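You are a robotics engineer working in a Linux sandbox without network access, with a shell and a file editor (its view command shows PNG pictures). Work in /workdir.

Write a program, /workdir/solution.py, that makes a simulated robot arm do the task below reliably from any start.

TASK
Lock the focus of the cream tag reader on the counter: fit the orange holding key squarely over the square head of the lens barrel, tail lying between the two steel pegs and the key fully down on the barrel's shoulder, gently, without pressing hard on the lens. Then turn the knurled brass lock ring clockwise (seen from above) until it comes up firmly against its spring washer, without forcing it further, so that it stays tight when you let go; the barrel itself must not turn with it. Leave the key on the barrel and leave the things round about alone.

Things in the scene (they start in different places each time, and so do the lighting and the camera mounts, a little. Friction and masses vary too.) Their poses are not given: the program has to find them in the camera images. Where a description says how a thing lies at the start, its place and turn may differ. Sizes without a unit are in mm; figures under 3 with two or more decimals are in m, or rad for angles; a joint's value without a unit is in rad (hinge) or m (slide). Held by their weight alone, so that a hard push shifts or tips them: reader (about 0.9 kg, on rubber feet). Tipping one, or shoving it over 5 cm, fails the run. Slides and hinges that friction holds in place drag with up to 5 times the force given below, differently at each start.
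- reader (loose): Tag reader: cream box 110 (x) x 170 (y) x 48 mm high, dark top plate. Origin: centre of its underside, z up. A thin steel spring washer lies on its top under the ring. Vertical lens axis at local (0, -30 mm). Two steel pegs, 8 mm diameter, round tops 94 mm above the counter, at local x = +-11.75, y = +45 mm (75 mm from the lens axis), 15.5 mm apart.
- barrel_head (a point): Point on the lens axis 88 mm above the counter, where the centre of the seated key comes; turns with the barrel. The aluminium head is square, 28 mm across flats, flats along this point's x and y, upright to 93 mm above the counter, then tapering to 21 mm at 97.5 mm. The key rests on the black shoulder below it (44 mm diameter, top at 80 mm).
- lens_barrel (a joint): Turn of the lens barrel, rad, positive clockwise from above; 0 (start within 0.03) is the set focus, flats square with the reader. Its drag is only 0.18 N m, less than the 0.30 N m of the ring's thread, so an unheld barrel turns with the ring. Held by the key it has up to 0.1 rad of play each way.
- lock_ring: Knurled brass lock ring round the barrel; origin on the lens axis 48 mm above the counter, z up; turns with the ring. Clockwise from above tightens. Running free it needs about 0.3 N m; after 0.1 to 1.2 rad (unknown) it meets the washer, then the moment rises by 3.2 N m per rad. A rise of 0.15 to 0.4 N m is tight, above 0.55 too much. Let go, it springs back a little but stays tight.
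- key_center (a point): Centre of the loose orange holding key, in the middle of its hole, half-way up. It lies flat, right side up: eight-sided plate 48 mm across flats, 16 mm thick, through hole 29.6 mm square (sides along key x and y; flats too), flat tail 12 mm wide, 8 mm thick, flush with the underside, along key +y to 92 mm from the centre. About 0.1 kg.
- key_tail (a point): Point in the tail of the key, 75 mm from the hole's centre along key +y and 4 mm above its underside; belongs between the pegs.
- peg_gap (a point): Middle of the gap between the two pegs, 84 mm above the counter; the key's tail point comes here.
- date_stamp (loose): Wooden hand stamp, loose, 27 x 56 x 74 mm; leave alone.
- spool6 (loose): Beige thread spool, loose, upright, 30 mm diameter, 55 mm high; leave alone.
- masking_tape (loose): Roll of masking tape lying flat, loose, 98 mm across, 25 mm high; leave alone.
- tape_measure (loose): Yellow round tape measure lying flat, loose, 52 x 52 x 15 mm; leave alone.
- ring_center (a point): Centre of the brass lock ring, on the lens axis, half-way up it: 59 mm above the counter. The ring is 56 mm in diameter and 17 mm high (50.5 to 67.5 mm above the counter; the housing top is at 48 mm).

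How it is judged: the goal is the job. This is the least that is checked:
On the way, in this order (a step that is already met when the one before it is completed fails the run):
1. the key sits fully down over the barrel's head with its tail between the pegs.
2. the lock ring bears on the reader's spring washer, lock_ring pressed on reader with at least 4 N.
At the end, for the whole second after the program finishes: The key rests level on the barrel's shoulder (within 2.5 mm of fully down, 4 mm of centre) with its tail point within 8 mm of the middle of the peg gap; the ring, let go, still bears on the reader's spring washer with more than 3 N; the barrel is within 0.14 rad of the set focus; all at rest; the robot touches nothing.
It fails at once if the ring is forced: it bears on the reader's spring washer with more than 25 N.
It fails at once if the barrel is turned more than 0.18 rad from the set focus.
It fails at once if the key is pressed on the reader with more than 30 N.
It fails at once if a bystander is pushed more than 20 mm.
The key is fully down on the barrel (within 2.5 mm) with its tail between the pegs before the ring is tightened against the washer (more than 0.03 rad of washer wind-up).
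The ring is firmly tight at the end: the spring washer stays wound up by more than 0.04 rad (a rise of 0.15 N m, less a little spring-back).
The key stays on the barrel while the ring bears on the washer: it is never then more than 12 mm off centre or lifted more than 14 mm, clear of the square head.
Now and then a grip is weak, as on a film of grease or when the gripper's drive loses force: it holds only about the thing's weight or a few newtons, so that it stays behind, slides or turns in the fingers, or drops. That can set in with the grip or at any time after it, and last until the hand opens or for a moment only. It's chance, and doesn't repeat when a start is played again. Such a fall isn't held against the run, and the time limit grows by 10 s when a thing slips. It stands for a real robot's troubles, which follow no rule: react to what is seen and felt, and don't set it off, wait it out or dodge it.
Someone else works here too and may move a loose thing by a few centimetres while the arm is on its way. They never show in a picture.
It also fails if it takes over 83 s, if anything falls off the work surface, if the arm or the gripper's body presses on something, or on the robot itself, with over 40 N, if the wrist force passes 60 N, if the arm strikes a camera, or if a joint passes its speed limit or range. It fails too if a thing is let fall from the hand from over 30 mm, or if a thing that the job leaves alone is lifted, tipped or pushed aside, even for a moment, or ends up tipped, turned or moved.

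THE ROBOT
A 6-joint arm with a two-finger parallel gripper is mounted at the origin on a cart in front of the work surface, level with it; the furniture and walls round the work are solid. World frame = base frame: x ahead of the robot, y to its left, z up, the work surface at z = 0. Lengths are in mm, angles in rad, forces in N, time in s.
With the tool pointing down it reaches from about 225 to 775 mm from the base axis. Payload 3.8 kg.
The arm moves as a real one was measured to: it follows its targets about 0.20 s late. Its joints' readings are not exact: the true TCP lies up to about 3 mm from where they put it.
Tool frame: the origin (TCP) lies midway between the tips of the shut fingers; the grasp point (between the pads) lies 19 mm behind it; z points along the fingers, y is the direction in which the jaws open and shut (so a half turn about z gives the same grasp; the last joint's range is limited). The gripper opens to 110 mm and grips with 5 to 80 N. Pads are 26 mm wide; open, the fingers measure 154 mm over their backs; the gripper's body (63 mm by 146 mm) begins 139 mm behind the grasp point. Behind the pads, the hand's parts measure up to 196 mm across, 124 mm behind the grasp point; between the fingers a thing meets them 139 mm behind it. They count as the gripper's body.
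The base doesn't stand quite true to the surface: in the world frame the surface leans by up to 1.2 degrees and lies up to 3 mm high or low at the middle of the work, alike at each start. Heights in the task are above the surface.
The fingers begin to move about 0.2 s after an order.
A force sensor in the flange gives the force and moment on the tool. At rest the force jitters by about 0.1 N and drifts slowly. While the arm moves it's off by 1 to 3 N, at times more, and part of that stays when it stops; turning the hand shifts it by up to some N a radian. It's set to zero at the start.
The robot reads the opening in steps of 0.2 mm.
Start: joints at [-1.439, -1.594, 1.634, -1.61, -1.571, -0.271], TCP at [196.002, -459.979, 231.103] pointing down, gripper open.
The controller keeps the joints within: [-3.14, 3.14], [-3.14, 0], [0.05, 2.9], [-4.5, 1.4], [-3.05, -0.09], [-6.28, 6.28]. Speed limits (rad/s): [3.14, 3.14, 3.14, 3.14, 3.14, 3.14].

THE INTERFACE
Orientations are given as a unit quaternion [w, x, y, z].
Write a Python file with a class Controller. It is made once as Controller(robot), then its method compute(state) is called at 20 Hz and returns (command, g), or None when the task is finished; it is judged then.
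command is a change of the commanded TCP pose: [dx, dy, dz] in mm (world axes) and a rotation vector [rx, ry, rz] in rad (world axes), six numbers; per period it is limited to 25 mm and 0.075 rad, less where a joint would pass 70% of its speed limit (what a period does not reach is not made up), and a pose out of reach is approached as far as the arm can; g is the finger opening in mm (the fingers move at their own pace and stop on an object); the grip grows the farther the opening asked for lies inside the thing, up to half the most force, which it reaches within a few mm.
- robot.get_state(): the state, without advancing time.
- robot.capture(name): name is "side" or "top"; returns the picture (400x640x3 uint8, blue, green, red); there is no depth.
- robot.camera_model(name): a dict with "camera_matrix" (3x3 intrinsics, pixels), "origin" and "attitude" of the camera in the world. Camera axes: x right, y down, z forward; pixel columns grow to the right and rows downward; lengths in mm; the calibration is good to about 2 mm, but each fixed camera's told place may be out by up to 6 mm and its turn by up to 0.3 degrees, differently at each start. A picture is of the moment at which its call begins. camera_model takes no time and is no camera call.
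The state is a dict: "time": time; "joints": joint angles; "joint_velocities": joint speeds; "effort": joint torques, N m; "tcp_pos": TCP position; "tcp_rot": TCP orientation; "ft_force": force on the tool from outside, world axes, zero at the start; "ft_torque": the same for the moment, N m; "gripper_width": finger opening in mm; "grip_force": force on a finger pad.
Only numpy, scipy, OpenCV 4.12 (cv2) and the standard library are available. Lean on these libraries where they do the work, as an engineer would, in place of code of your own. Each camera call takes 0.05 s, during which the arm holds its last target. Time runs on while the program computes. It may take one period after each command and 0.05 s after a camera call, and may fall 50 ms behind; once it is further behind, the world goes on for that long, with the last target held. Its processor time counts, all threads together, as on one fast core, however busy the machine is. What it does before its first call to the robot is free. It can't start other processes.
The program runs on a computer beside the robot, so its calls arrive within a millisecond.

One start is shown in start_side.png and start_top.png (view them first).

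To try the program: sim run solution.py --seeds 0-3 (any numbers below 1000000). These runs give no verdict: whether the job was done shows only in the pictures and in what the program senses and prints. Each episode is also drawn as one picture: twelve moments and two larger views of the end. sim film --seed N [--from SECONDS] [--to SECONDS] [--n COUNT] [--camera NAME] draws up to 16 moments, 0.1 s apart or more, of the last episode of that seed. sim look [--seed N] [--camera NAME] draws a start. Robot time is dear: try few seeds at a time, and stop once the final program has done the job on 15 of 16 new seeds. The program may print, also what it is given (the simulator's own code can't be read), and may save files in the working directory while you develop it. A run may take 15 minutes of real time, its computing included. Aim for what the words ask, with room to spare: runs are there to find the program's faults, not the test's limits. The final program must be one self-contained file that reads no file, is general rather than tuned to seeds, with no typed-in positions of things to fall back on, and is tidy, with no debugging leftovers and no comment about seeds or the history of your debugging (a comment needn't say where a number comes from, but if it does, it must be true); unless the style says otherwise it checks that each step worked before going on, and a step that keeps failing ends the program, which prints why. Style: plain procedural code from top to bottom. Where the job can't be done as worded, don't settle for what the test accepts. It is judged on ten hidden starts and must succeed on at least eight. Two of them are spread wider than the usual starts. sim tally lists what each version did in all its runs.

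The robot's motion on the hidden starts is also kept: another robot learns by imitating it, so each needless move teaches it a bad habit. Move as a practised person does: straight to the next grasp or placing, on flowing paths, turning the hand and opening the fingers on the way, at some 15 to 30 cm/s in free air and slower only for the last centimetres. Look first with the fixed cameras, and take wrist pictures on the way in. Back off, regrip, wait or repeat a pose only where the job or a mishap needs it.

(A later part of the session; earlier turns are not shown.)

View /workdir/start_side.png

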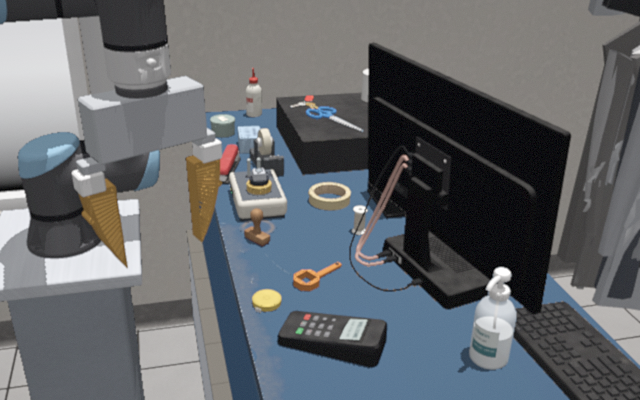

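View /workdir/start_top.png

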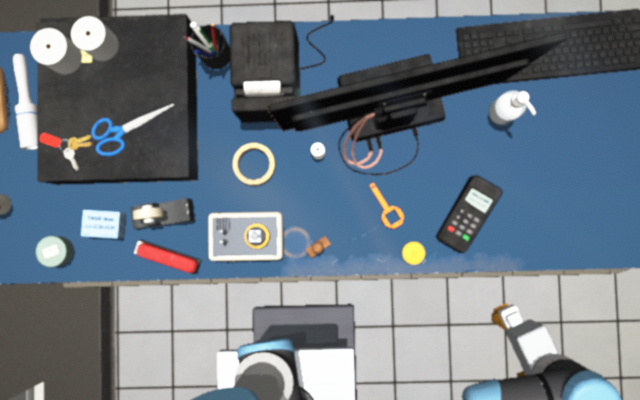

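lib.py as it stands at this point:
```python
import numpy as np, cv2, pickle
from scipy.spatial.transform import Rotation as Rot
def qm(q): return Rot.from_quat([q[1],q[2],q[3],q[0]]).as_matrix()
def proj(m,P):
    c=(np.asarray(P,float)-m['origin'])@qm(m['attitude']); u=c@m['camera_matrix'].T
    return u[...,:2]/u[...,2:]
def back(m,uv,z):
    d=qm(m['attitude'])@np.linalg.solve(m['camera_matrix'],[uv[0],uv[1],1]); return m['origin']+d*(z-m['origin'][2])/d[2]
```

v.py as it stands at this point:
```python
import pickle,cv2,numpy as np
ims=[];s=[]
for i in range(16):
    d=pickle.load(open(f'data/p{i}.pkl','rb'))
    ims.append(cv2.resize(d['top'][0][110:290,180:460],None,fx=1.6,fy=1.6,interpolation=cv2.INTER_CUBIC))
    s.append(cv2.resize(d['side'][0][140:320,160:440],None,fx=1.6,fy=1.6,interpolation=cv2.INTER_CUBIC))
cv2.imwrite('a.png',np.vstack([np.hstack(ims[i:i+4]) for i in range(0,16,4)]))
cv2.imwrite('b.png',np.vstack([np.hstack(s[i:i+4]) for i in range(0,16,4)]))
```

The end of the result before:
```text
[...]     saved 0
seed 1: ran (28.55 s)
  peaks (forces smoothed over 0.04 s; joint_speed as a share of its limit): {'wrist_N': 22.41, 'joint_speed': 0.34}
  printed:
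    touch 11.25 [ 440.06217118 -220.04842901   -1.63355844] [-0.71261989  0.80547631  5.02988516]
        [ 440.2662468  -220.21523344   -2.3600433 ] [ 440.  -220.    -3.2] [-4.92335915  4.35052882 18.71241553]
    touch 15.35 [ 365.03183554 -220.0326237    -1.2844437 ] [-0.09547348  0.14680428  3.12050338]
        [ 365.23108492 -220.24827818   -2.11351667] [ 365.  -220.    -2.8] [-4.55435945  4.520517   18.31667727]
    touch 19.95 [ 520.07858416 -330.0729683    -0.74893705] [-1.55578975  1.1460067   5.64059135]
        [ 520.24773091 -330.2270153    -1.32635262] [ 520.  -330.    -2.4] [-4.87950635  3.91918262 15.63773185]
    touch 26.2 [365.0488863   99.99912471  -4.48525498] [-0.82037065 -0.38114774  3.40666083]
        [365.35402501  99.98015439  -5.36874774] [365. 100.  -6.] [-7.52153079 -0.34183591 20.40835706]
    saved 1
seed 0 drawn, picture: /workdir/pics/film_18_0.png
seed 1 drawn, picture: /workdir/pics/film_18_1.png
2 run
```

```bash
cd /workdir; cat > v.py <<'E'
from lib import *
rows=[]
d=pickle.load(open('data/c0.pkl','rb'))
def crop(im,u,w,h,k,dy):
    x,y=int(u[0])-w,int(u[1])-h-dy
    c=cv2.warpAffine(im,np.array([[k,0,-x*k+(k-1)/2],[0,k,-y*k+(k-1)/2]],float),(2*w*k,2*h*k),flags=cv2.INTER_CUBIC)
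    return c,lambda p:tuple(np.round((p-[x,y])*k+(k-1)/2).astype(int))
A=[];B=[]
for st,a,st2,b in d['pics'][:8]:
    R=qm(st['tcp_rot']);p=st['tcp_pos'];w=st['gripper_width'];print(w)
    for im,m,L,k,dy in((a,d['side_m'],A,4,35),(b,d['top_m'],B,4,0)):
        c,f=crop(im,proj(m,p),55,55,k,dy)
        for s in(-1,1): cv2.circle(c,f(proj(m,p+R[:,1]*s*w/2)),2,(0,0,255),-1)
        L.append(c)
cv2.imwrite('a.png',np.vstack([np.hstack(A[:4]),np.hstack(A[4:]),np.hstack(B[:4]),np.hstack(B[4:])]))
import matplotlib; matplotlib.use('Agg'); import matplotlib.pyplot as P
L=d['log'];t=[l[0]['time'] for l in L];fig,a=P.subplots(4,figsize=(16,12))
a[0].plot(t,[l[0]['ft_force'] for l in L]);a[0].set_ylim(-5,5);a[1].plot(t,[l[0]['ft_torque'] for l in L]);a[1].set_ylim(-.5,.5)
a[2].plot(t,[l[0]['tcp_pos'] for l in L]);a[2].plot(t,[l[1] for l in L],':');a[3].plot(t,[l[0]['gripper_width'] for l in L]);a[3].plot(t,[l[3] for l in L]);P.savefig('b.png')
E
python3 v.py
```

View /workdir/a.png

View /workdir/b.png

```text
110.528
66.0
66.0
66.0
66.0
66.0
0.528
0.528
Traceback (most recent call last):
  File "/workdir/v.py", line 16, in <module>
    import matplotlib; matplotlib.use('Agg'); import matplotlib.pyplot as P
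    ^^^^^^^^^^^^^^^^^
ModuleNotFoundError: No module named 'matplotlib'
```

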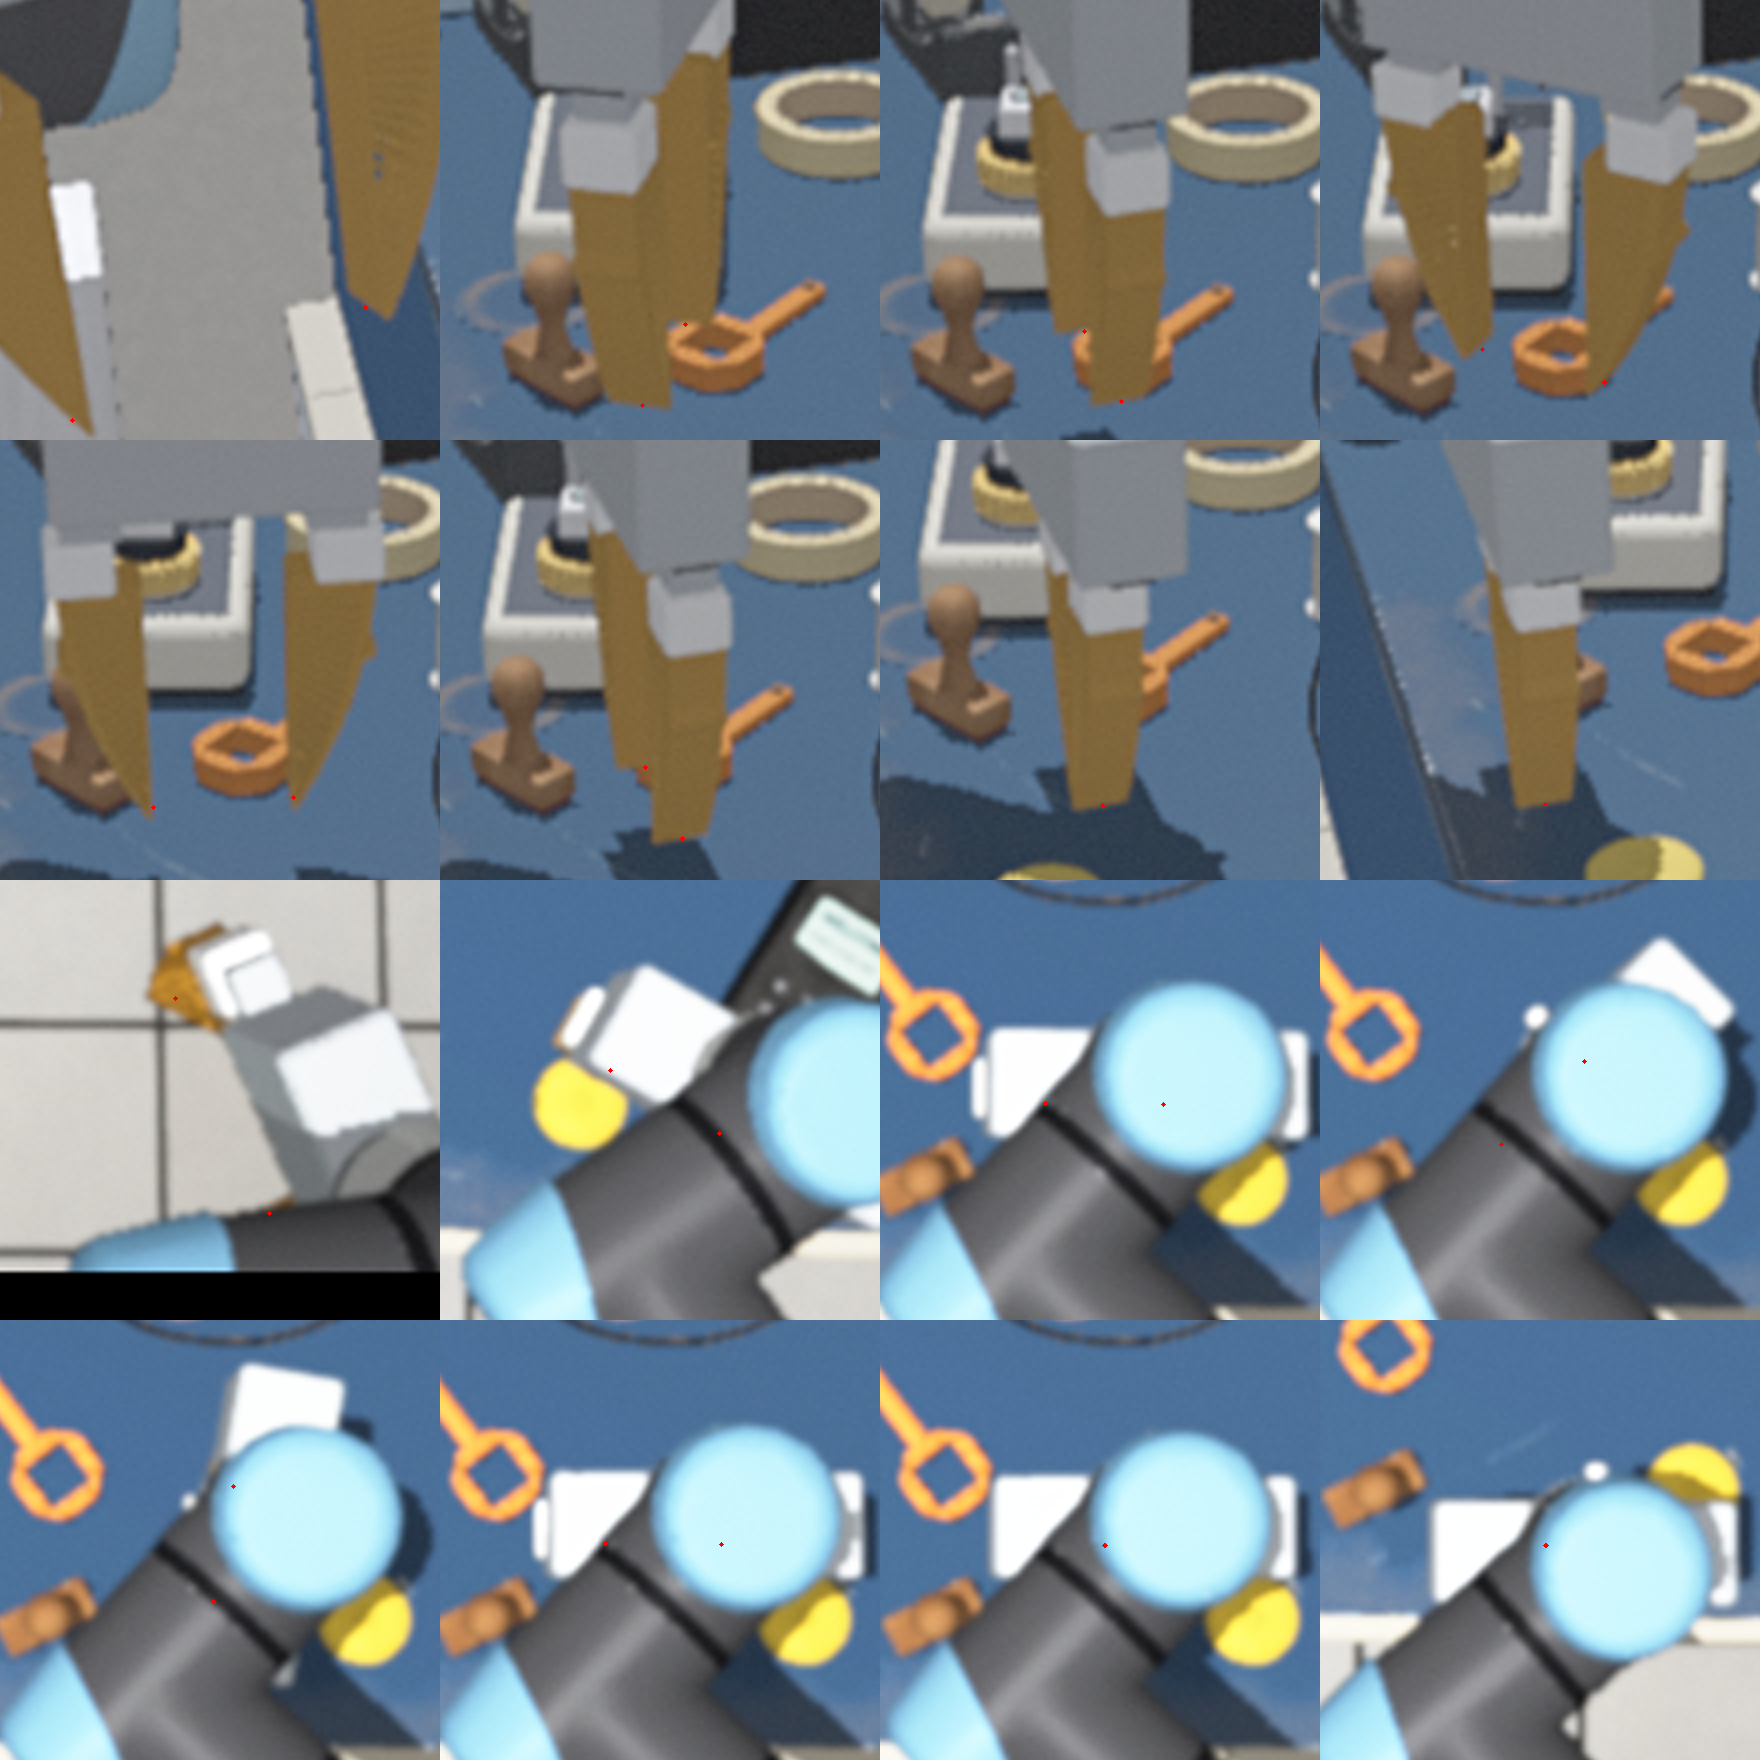

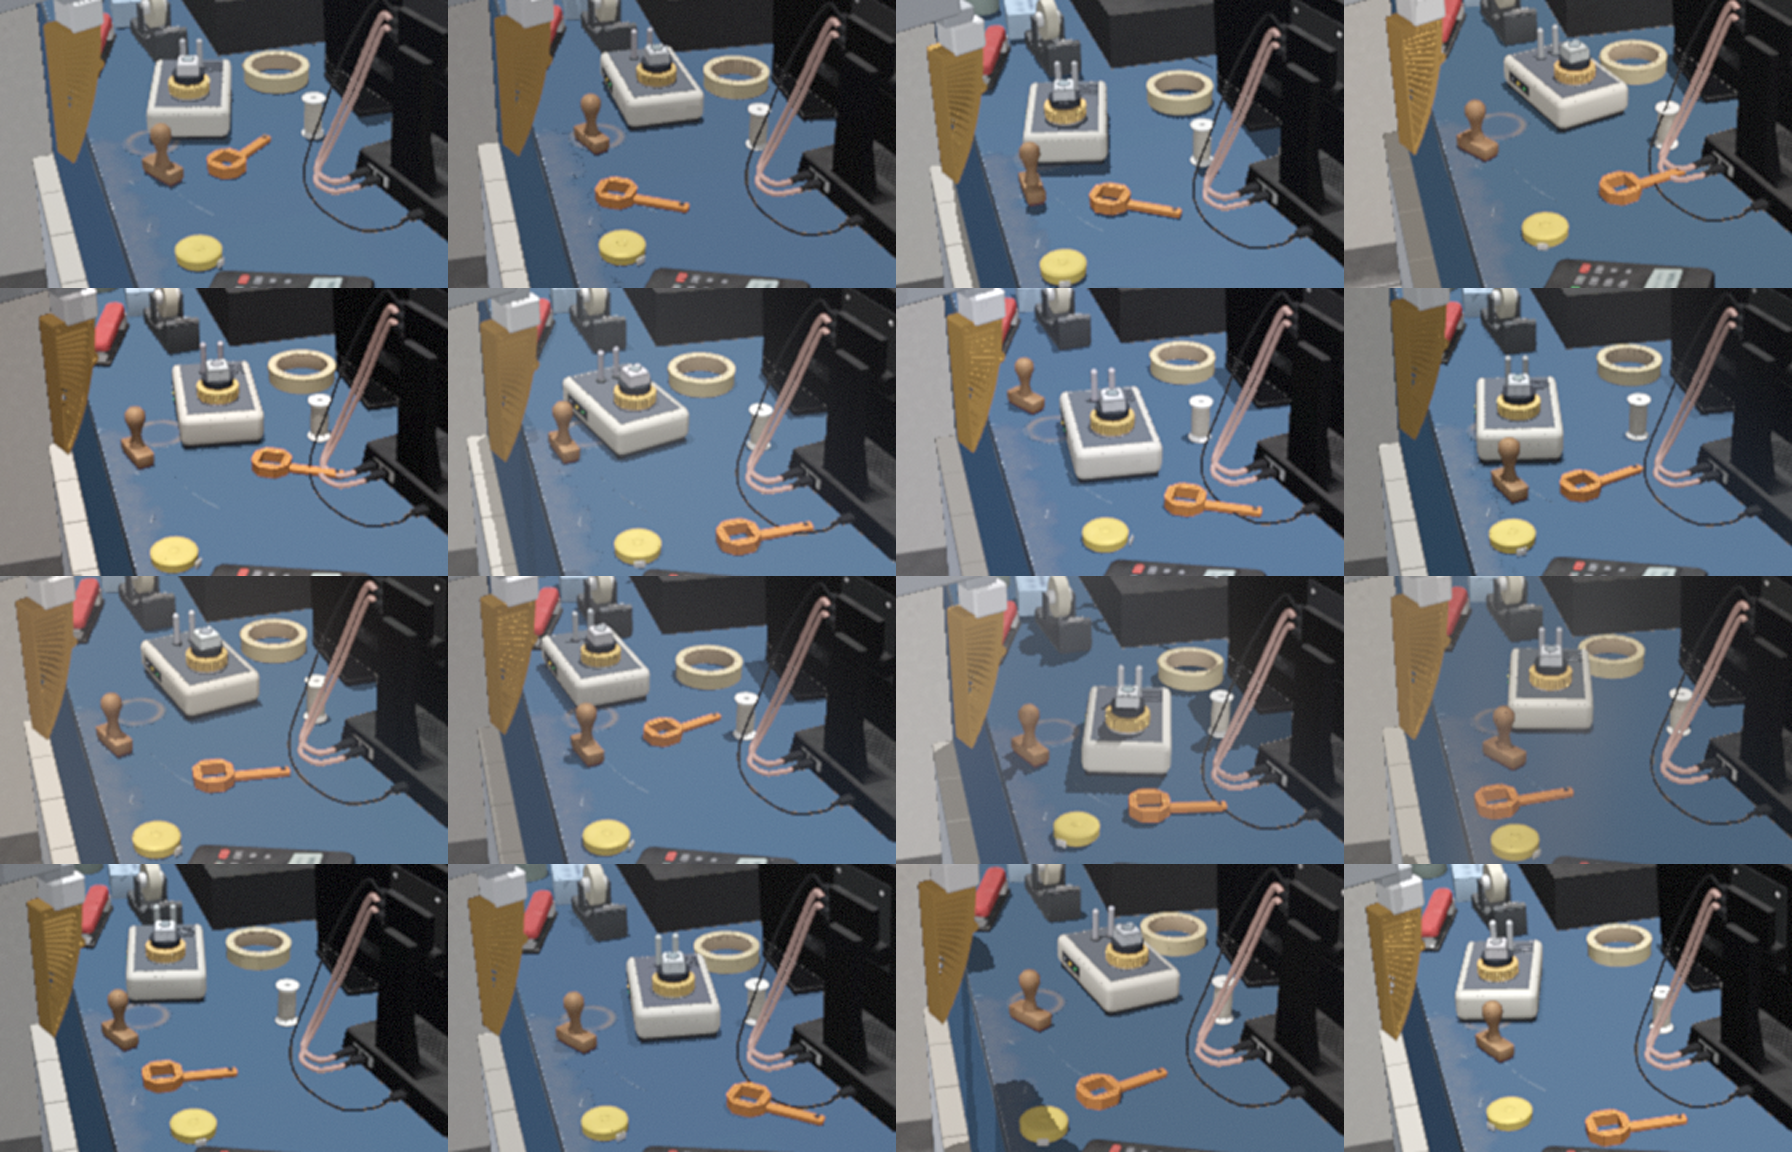

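```bash
cd /workdir; cat >> lib.py <<'E'
def plot(fn,t,panels,W=1600,H=260):
    out=[];t=np.asarray(t);cols=[(0,0,220),(0,150,0),(220,0,0),(0,0,0),(0,160,220),(200,0,200)]
    for name,y,*lim in panels:
        y=np.asarray(y,float).reshape(len(t),-1);lo,hi=lim[0] if lim else (y.min(),y.max()+1e-9)
        im=np.full((H,W,3),255,np.uint8);X=60+(t-t[0])/(t[-1]-t[0])*(W-70)
        for v in np.linspace(lo,hi,9):
            yy=int(H-15-(v-lo)/(hi-lo)*(H-30));cv2.line(im,(60,yy),(W,yy),(225,)*3);cv2.putText(im,f'{v:.3g}',(0,yy+4),0,.4,(0,0,0))
        for s in range(int(t[0])+1,int(t[-1])+1):
            xx=int(np.interp(s,t,X));cv2.line(im,(xx,0),(xx,H),(225,)*3);cv2.putText(im,str(s),(xx,H-2),0,.4,(0,0,0))
        for k in range(y.shape[1]):
            cv2.polylines(im,[np.c_[X,np.clip(H-15-(y[:,k]-lo)/(hi-lo)*(H-30),0,H)].astype(np.int32)],False,cols[k%6],1,cv2.LINE_AA)
        cv2.putText(im,name,(70,14),0,.5,(0,0,0));out.append(im)
    cv2.imwrite(fn,np.vstack(out))
E
cat > v.py <<'E'
from lib import *
d=pickle.load(open('data/c0.pkl','rb'))
L=d['log'];t=[l[0]['time'] for l in L];G=lambda k:np.array([l[0][k] for l in L])
plot('b.png',t,[('F',G('ft_force'),(-4,4)),('T',G('ft_torque'),(-.4,.4)),('pos',G('tcp_pos')),('w',np.c_[G('gripper_width'),[l[3] for l in L]]),('yaw',[l[2] for l in L])])
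for l in L:
    if 10.7<l[0]['time']<12.4: print(round(l[0]['time'],2),l[1][2].round(2),l[0]['tcp_pos'].round(2),l[0]['ft_force'].round(1),l[0]['ft_torque'].round(2))
E
python3 v.py
```

View /workdir/b.png

```text
10.75 0.8 [ 440.   -219.99    2.28] [-7.6 -2.9  0.4] [-0.11  0.25 -0.06]
10.8 0.4 [ 440.   -220.      1.89] [-7.5 -3.   0.3] [-0.1   0.25 -0.05]
10.85 -0.0 [ 440.   -220.      1.48] [-7.5 -2.9  0.3] [-0.1   0.25 -0.07]
10.9 -0.4 [ 440.   -220.      1.08] [-7.2 -2.8  0.5] [-0.1   0.25 -0.06]
10.95 -0.8 [ 440.   -219.99    0.68] [-7.2 -2.9  0.2] [-0.1   0.24 -0.07]
11.0 -1.2 [ 4.4e+02 -2.2e+02  2.8e-01] [-7.  -2.8 -0.2] [-0.09  0.25 -0.06]
11.05 -1.6 [ 4.4e+02 -2.2e+02 -1.2e-01] [-7.1 -2.8  0.1] [-0.11  0.24 -0.06]
11.1 -2.0 [ 440.   -220.     -0.52] [-7.4 -3.3  0. ] [-0.11  0.25 -0.06]
11.15 -2.4 [ 440.   -220.     -0.92] [-7.6 -3.  -0.3] [-0.1   0.25 -0.06]
11.2 -2.8 [ 440.   -220.     -1.31] [-7.6 -2.8  0.7] [-0.08  0.28 -0.06]
11.25 -3.2 [ 440.06 -220.05   -1.63] [-8.5 -2.2  4.6] [ 0.19  0.6  -0.06]
11.3 -3.2 [ 440.13 -220.11   -1.88] [-9.9 -1.3  9. ] [ 0.52  1.01 -0.06]
11.35 -3.2 [ 440.18 -220.15   -2.09] [-11.1  -0.2  12.5] [ 0.85  1.41 -0.06]
11.4 -3.2 [ 440.22 -220.19   -2.21] [-12.    0.4  15.4] [ 1.08  1.71 -0.07]
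11.45 -3.2 [ 440.25 -220.21   -2.28] [-12.7   1.   16.7] [ 1.24  1.92 -0.06]
11.5 -3.2 [ 440.27 -220.22   -2.33] [-12.9   1.3  17.5] [ 1.32  2.02 -0.05]
11.55 -3.2 [ 440.28 -220.23   -2.35] [-12.8   1.6  18.3] [ 1.38  2.1  -0.06]
11.7 -0.96 [ 440.29 -220.24   -2.38] [-13.3   1.5  18.5] [ 1.43  2.18 -0.06]
11.75 5.29 [ 440.23 -220.18   -2.18] [-11.9   0.3  14.5] [ 1.13  1.79 -0.05]
11.8 14.81 [ 440.06 -220.04   -1.26] [-7.6 -2.4  0.2] [ 0.03  0.41 -0.06]
11.85 26.87 [ 439.84 -219.85    1.3 ] [-7.6 -3.3 -1.7] [-0.1   0.25 -0.06]
11.9 40.76 [ 439.78 -219.82    6.37] [-6.7 -3.3 -2.1] [-0.1   0.25 -0.05]
11.95 55.73 [ 439.86 -219.9    13.92] [-6.3 -3.4 -2.3] [-0.09  0.24 -0.05]
12.0 71.07 [ 440.04 -220.05   23.69] [-7.1 -3.5 -2.1] [-0.1   0.25 -0.04]
12.05 86.04 [ 440.27 -220.26   35.32] [-7.5 -2.7 -2. ] [-0.1   0.24 -0.06]
12.1 99.93 [ 440.51 -220.48   48.25] [-7.4 -3.1 -1.4] [-0.11  0.24 -0.06]
12.15 111.99 [ 440.73 -220.66   61.89] [-6.3 -3.2 -0.7] [-0.11  0.22 -0.06]
12.2 121.51 [ 440.89 -220.81   75.6 ] [-7.2 -3.5  0.9] [-0.1   0.24 -0.06]
12.25 127.76 [ 440.98 -220.87   88.69] [-7.3 -2.   0.3] [-0.09  0.25 -0.07]
12.3 130.0 [ 440.99 -220.88  100.46] [-7.6 -2.7  0.4] [-0.09  0.25 -0.06]
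12.35 130.0 [ 440.92 -220.84  110.19] [-6.6 -2.5  1. ] [-0.1   0.21 -0.07]
```

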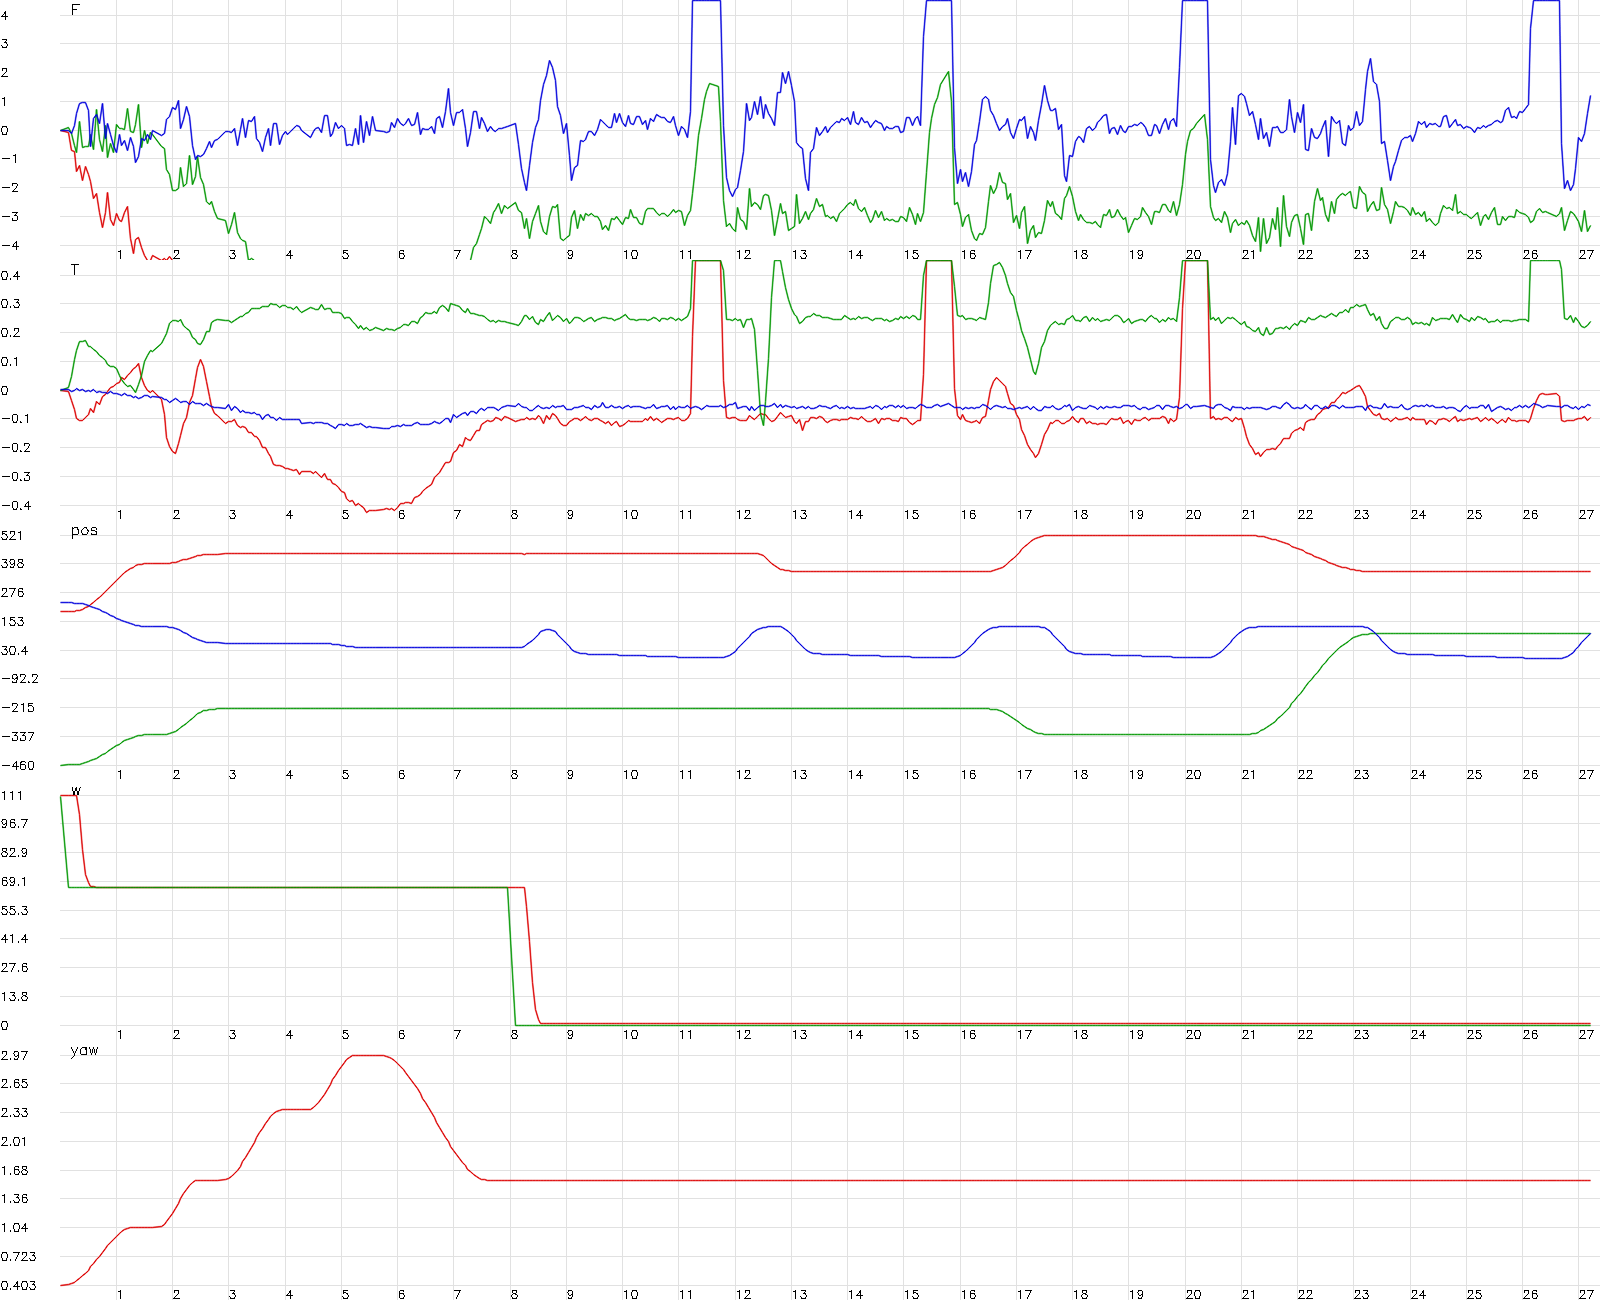

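```bash
cd /workdir; cat > part_vision.py <<'E'
"""Fit the holding key on the tag reader's lens barrel, then tighten the lock ring.

Lengths are in mm. Everything is worked out in the counter's frame (z = 0 on its surface).
The hand's frame has its origin at the TCP, x along the jaws' travel and z up.
"""
from types import SimpleNamespace

import cv2
import numpy as np
from scipy.spatial.transform import Rotation

cv2.setNumThreads(1)

# The counter's surface in the robot's frame, measured by touching it with the fingers.
COUNTER_LEAN = Rotation.from_rotvec([-0.0100, 0.0030, 0.0]).as_matrix()
COUNTER_ORIGIN = np.array([0.0, 0.0, -2.25])
HAND_IN_TOOL = np.array([[0.0, -1.0, 0.0], [-1.0, 0.0, 0.0], [0.0, 0.0, -1.0]])
REACH = (225.0, 775.0)


# ---------------------------------------------------------------- shapes
# A shape is a list of convex parts, (corners, colour). The colour is a weighting of blue, green
# and red that is higher inside the part than round it; a part without one only hides others.

ORANGE = np.float32([0, -1, 1])
GOLD = np.float32([-1, 0, 1])
DARK = np.float32([-0.4, -0.3, -0.3])


def box(xs, ys, zs):
    return np.array([[x, y, z] for x in xs for y in ys for z in zs], float)


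def prism(radius, sides, zs, x=0.0, y=0.0):
    angles = (np.arange(sides) + 0.5) * 2 * np.pi / sides
    return np.array([[x + radius * np.cos(a), y + radius * np.sin(a), z] for a in angles for z in zs])


def finger(side, opening, length):
    """The lowest `length` mm of one wedge-shaped finger."""
    inner = opening / 2
    outer = inner + min(0.5 + 0.47 * length, 42)
    half_width = 13 + 0.04 * length
    return np.vstack([box([side * inner, side * (inner + 0.5)], [-13, 13], [0]),
                      box([side * inner, side * outer], [-half_width, half_width], [length])])


def finger_tips(opening):
    tips = [(finger(side, opening, 45), GOLD) for side in (-1, 1)]
    return tips + [(finger(side, opening, 45)[4:], None) for side in (-1, 1)]


def hand_parts(opening):
    fingers = [np.vstack([finger(side, opening, 70), finger(side, opening, 160)]) for side in (-1, 1)]
    return fingers + [box([-75, 75], [-33, 33], [155, 240]), prism(50, 8, [240, 480])]


# The key's origin is the middle of its underside's hole; the reader's is the foot of the lens axis.
KEY = [(box([-6, 6], [22, 92], [0, 8]), ORANGE), (prism(26, 8, [0, 16]), ORANGE)]
RING = [(prism(28, 24, [50.5, 67.5]), GOLD)]
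READER = ([(box([-44, 44], [-44, 104], [48.5]), DARK)] + RING
          + [(prism(20, 12, [70, 80]), None), (box([-14, 14], [-14, 14], [80, 97]), None)]
          + [(prism(4, 4, [48, 94], x, 75), None) for x in (-11.75, 11.75)])


# ---------------------------------------------------------------- vision
# One Kalman filter holds six numbers (shift, then turn) for each of these. For a camera they
# correct its told pose; for the key they are relative to the hand while it is held.

SLOT = {name: slice(6 * i, 6 * i + 6) for i, name in enumerate(["top", "side", "fingers", "key", "reader"])}
CAMERA_DOUBT = [3.0, 3.0, 3.0, 0.003, 0.003, 0.003]
FINGER_DOUBT = [0.1, 0.1, 0.1, 1e-4, 1e-4, 1e-4]
LYING_DOUBT = [20.0, 20.0, 0.2, 1e-3, 1e-3, 0.2]
HELD_DOUBT = [0.2, 1.5, 1.0, 0.04, 0.01, 0.01]
WORLD = (np.eye(3), np.zeros(3))


def rotation(angles):
    """Turn about x, then y, then z."""
    (cx, cy, cz), (sx, sy, sz) = np.cos(angles), np.sin(angles)
    return np.array([[cz * cy, cz * sy * sx - sz * cx, cz * sy * cx + sz * sx],
                     [sz * cy, sz * sy * sx + cz * cx, sz * sy * cx - cz * sx],
                     [-sy, cy * sx, cy * cx]])


def to_counter(position, quaternion):
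    turn = Rotation.from_quat(quaternion, scalar_first=True).as_matrix()
    return COUNTER_LEAN.T @ turn, COUNTER_LEAN.T @ (position - COUNTER_ORIGIN)


def hand_pose(state):
    turn, position = to_counter(state["tcp_pos"], state["tcp_rot"])
    return turn @ HAND_IN_TOOL, position


def place(points, frame):
    return points @ frame[0].T + frame[1]


def posed(points, pose, parent=WORLD):
    return place(place(points, (rotation(pose[3:]), pose[:3])), parent)


def project(view, points, correction):
    turn = view.turn @ rotation(correction[3:])
    rays = (points - view.origin - correction[:3]) @ turn @ view.matrix.T
    return rays[:, :2] / rays[:, 2:]


def reset(belief, name, pose, doubt):
    """Forget what was known of one thing and start again from `pose`."""
    slot = SLOT[name]
    belief.mean[slot] = pose
    belief.cov[slot, :] = belief.cov[:, slot] = 0
    belief.cov[slot, slot] = np.diag(np.square(doubt))


def new_belief():
    belief = SimpleNamespace(mean=np.zeros(6 * len(SLOT)), cov=np.eye(6 * len(SLOT)))
    for name, doubt in [("top", CAMERA_DOUBT), ("side", CAMERA_DOUBT), ("fingers", FINGER_DOUBT)]:
        reset(belief, name, 0, doubt)
    return belief


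def take_view(robot, camera):
    state = robot.get_state()
    image = robot.capture(camera)
    model = robot.camera_model(camera)
    turn, origin = to_counter(model["origin"], model["attitude"])
    return SimpleNamespace(camera=camera, image=image, matrix=model["camera_matrix"], turn=turn,
                           origin=origin, hand=hand_pose(state), opening=state["gripper_width"])


def hull(pixels):
    """Corner indices of the convex hull, and the outward normal of the edge after each."""
    order = cv2.convexHull(np.float32(pixels), returnPoints=False).ravel()
    edges = pixels[np.roll(order, -1)] - pixels[order]
    return order, edges[:, ::-1] * [1, -1] / np.maximum(np.hypot(*edges.T), 1e-9)[:, None]


def outline(belief, view, shape, pose, parent=WORLD, behind_hand=True, spacing=1.5):
    """Points on the shape's visible outline: in its frame, in the picture, normals, colours."""
    correction = belief.mean[SLOT[view.camera]]
    pixels = [project(view, posed(corners, pose, parent), correction) for corners, _ in shape]
    if behind_hand:
        pixels += [project(view, place(part, view.hand), correction) for part in hand_parts(view.opening)]
    hulls = [hull(p) for p in pixels]
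    found = []
    for i, (corners, colour) in enumerate(shape):
        if colour is None:
            continue
        order, normals = hulls[i]
        loop = np.append(order, order[0])
        along = np.append(0, np.cumsum(np.hypot(*np.diff(pixels[i][loop], axis=0).T)))
        stops = np.arange(spacing / 2, along[-1], spacing)
        both = np.hstack([corners, pixels[i]])[loop]
        points = np.column_stack([np.interp(stops, along, column) for column in both.T])
        rows = np.hstack([points, normals[np.searchsorted(along, stops) - 1], np.tile(colour, (len(stops), 1))])
        for j, (order, normals) in enumerate(hulls):
            if j > i or (j < i and shape[j][1] is colour):
                outside = rows[:, 3:5] @ normals.T - (pixels[j][order] * normals).sum(1)
                rows = rows[outside.max(1) > 1.2]
        found.append(rows)
    return np.split(np.vstack(found), [3, 5, 7], axis=1)


def edge_offsets(image, pixels, normals, colours, span=3.0):
    """How far along each normal the colour falls off, and whether there is such an edge."""
    steps = np.arange(-span - 1, span + 1.01, 0.5)
    grid = np.float32(pixels[:, None] + normals[:, None] * steps[None, :, None])
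    values = np.einsum("nsc,nc->ns", cv2.remap(image, grid, None, cv2.INTER_LINEAR), colours)
    falls = values[:, :-2] - values[:, 2:]
    falls = falls[:, :-2] / 2 + falls[:, 1:-1] + falls[:, 2:] / 2
    best = np.clip(np.argmax(falls, axis=1), 1, falls.shape[1] - 2)
    before, peak, after = (falls[np.arange(len(best)), best + k] for k in (-1, 0, 1))
    real = (peak > 22) & (peak >= before) & (peak >= after)
    between = 0.5 * (before - after) / np.minimum(before - 2 * peak + after, -1e-6)
    return np.where(real, steps[best + 2] + 0.5 * between, 0), real


def fit(belief, view, name, shape, parent=WORLD, shift=(0, 0), least=0.55):
    """Match a shape's outline to the picture and return the share of it that matches.

    The belief is updated only if that share is at least `least`. None means too little is in view.
    """
    camera, body = SLOT[view.camera], SLOT[name]
    points, pixels, normals, colours = outline(belief, view, shape, belief.mean[body], parent, name != "fingers")
    if len(points) < 15:
        return None
    free = np.r_[camera, body]

    def across(mean):
        return (project(view, posed(points, mean[body], parent), mean[camera]) * normals).sum(1)

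    predicted = across(belief.mean)
    jacobian = np.zeros((len(points), len(belief.mean)))
    for k in free:
        jacobian[:, k] = (across(belief.mean + 1e-5 * (np.arange(len(belief.mean)) == k)) - predicted) / 1e-5
    prior = np.linalg.inv(belief.cov)
    moved = normals @ shift
    for span, tolerance in [(3.0, 2.5), (2.0, 1.2), (2.0, 0.7), (2.0, 0.6)]:
        offsets, real = edge_offsets(view.image, pixels + normals * moved[:, None], normals, colours, span)
        # Errors along an outline go together, so a picture counts as only a few measurements.
        weights = real / (1 + (offsets / tolerance) ** 2) ** 2 * 60 / max(len(points), 60)
        cov = np.linalg.inv(prior + jacobian.T @ (jacobian * weights[:, None]))
        change = cov @ jacobian.T @ (weights * (moved + offsets))
        moved = jacobian @ change
    share = np.mean(real & (np.abs(offsets) < 0.8))
    if share >= least:
        belief.mean, belief.cov = belief.mean + change, cov
    return share


def search(belief, view, shape, pose, turns, reach, parent=WORLD, behind_hand=True):
    """Slide the outline, at several extra turns, up to `reach` pixels over the picture.

    Returns the best score (0 to 1), its turn and its shift in pixels.
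    """
    centre = project(view, posed(np.zeros((1, 3)), pose, parent), belief.mean[SLOT[view.camera]])[0]
    margin = 80
    size = 2 * reach + 1
    corner = np.round(centre).astype(int) - reach - margin
    window = cv2.warpAffine(view.image, np.float32([[1, 0, -corner[0]], [0, 1, -corner[1]]]),
                            (size + 2 * margin,) * 2, flags=cv2.INTER_NEAREST)
    edge_maps = {}
    best = (0.0, 0.0, np.zeros(2))
    for turn in turns:
        _, pixels, normals, colours = outline(belief, view, shape, pose + [0, 0, 0, 0, 0, turn],
                                              parent, behind_hand, spacing=3.0)
        cells = np.clip(np.round(pixels - corner - reach).astype(int), 0, 2 * margin)
        sectors = np.round(np.arctan2(normals[:, 1], normals[:, 0]) / (np.pi / 4)).astype(int) % 8
        total = np.zeros((size, size), np.uint16)
        for (column, row), sector, colour in zip(cells, sectors, colours):
            label = (sector, colour.tobytes())
            if label not in edge_maps:
                edge_maps[label] = edge_map(window, sector * np.pi / 4, colour)
            total += edge_maps[label][row:row + size, column:column + size]
        _, top, _, where = cv2.minMaxLoc(total)
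        score = top / (EDGE_CAP * max(len(cells), 8))
        if score > best[0]:
            best = (score, turn, np.array(where, float) - reach)
    return best


EDGE_CAP = 70


def edge_map(image, direction, colour):
    """How much the colour falls off in one direction, at every pixel."""
    value = cv2.transform(np.float32(image), np.float32(colour)[None])
    if np.array_equal(colour, ORANGE):
        value = 1.6 * np.maximum(value, 15)
    step = np.round(1.4 * np.array([np.sin(direction), np.cos(direction)])).astype(int)
    fall = np.roll(value, step, (0, 1)) - np.roll(value, -step, (0, 1))
    return np.uint16(np.clip(fall, 0, EDGE_CAP))


def shifted(belief, view, pose, shift, height):
    """The pose, slid over the counter so that its point at `height` moves by `shift` pixels."""
    correction = belief.mean[SLOT[view.camera]]
    pixel = project(view, pose[None, :3] + [0, 0, height], correction)[0] + shift
    ray = view.turn @ rotation(correction[3:]) @ np.linalg.solve(view.matrix, np.append(pixel, 1))
    origin = view.origin + correction[:3]
    point = origin + ray * (pose[2] + height - origin[2]) / ray[2]
    return np.r_[point[:2], pose[2:]]
E
cat > tv.py <<'E'
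from lib import *
import time,sys
exec(open('part_vision.py').read())
class FR:
    def __init__(s,d,st,ims): s.d=d;s.st=st;s.ims=ims
    def get_state(s): return s.st
    def capture(s,n): return s.ims[n]
    def camera_model(s,n): return s.d[n+'_m']
def draw(b,v,items,c,w=50,k=5):
    x,y=int(c[0])-w,int(c[1])-int(w*.7)
    im=cv2.warpAffine(v.image,np.array([[k,0,-x*k+(k-1)/2],[0,k,-y*k+(k-1)/2]],float),(2*w*k,int(1.4*w*k)),flags=cv2.INTER_CUBIC)
    for name,shape,par in items:
        _,p,n,col=outline(b,v,shape,b.mean[SLOT[name]],par,name!='fingers')
        if not len(p): continue
        o,r=edge_offsets(v.image,p,n,col,2.)
        for q,oo,rr in zip(p,o,r): cv2.circle(im,tuple(np.round(((q-[x,y])*k+(k-1)/2)*16).astype(int)),16,(0,255,0) if rr and abs(oo)<.8 else (0,0,255),-1,cv2.LINE_AA,4)
    return im
def first(b,top,side,pr=True):
    out=[]
    t0=time.process_time()
    s,_,sh=search(b,side,finger_tips(side.opening),np.zeros(6),[0],9,side.hand,False)
    out+=[s,fit(b,side,'fingers',finger_tips(side.opening),side.hand,sh)]
    mid=np.array([500.,-50,0,0,0,0])
    s,t,sh=search(b,top,KEY,mid,np.arange(48)*np.pi/24,170,behind_hand=False)
    p=shifted(b,top,mid,sh,8);p[5]=t;reset(b,'key',p,LYING_DOUBT)
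    out+=[s,fit(b,top,'key',KEY)]
    s,t,sh=search(b,top,READER,mid,np.arange(72)*np.pi/36,170,behind_hand=False)
    p=shifted(b,top,mid,sh,55);p[5]=t;reset(b,'reader',p,LYING_DOUBT)
    out+=[s,fit(b,top,'reader',READER)]
    for n,S in(('key',KEY),('reader',READER)):
        s,_,sh=search(b,side,S,b.mean[SLOT[n]],[0],8)
        out+=[s,fit(b,side,n,S,shift=sh)]
    if pr: print(np.round(out,2),round(time.process_time()-t0,2),b.mean[SLOT['key']][[0,1,5]].round(2),b.mean[SLOT['reader']][[0,1,5]].round(2))
if __name__=='__main__':
  np.set_printoptions(suppress=True,linewidth=200)
  T=[]
  for i in range(16):
    d=pickle.load(open(f'data/p{i}.pkl','rb'));r=FR(d,d['st'],{n:d[n][0] for n in('top','side')})
    top,side=take_view(r,'top'),take_view(r,'side');b=new_belief();first(b,top,side)
    it=[('key',KEY,WORLD),('reader',READER,WORLD)]
    c=lambda v,n,z=30:project(v,b.mean[SLOT[n]][None,:3]+[0,0,z],b.mean[SLOT[v.camera]])[0]
    T.append(np.hstack([draw(b,top,it,c(top,'reader')-[12,0],45,4),draw(b,top,it,c(top,'key')-[0,12],45,4),draw(b,side,it,c(side,'reader',60),36,5),draw(b,side,it,c(side,'key',0)+[12,0],36,5),draw(b,side,[('fingers',finger_tips(side.opening),side.hand)],project(side,side.hand[1][None],np.zeros(6))[0]-[0,10],60,3)]))
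  cv2.imwrite('a.png',np.vstack(T[:6]))
E
python3 tv.py
```

View /workdir/a.png

```text
[0.94 0.98 0.68 0.51 0.62 0.96 0.77 0.79 0.83 0.79] 0.9 [ 472.95 -125.23    5.37] [458.68   9.7    5.99]
Traceback (most recent call last):
  File "/workdir/tv.py", line 42, in <module>
    T.append(np.hstack([draw(b,top,it,c(top,'reader')-[12,0],45,4),draw(b,top,it,c(top,'key')-[0,12],45,4),draw(b,side,it,c(side,'reader',60),36,5),draw(b,side,it,c(side,'key',0)+[12,0],36,5),draw(b,side,[('fingers',finger_tips(side.opening),side.hand)],project(side,side.hand[1][None],np.zeros(6))[0]-[0,10],60,3)]))
             ~~~~~~~~~^^^^^^^^^^^^^^^^^^^^^^^^^^^^^^^^^^^^^^^^^^^^^^^^^^^^^^^^^^^^^^^^^^^^^^^^^^^^^^^^^^^^^^^^^^^^^^^^^^^^^^^^^^^^^^^^^^^^^^^^^^^^^^^^^^^^^^^^^^^^^^^^^^^^^^^^^^^^^^^^^^^^^^^^^^^^^^^^^^^^^^^^^^^^^^^^^^^^^^^^^^^^^^^^^^^^^^^^^^^^^^^^^^^^^^^^^^^^^^^^^^^^^^^^^^^^^^^^^^^^^^^^^^^^^^^^^^^^^^^^^^^^^^^^^^^^^^
ValueError: all the input array dimensions except for the concatenation axis must match exactly, but along dimension 0, the array at index 0 has size 251 and the array at index 2 has size 252
```

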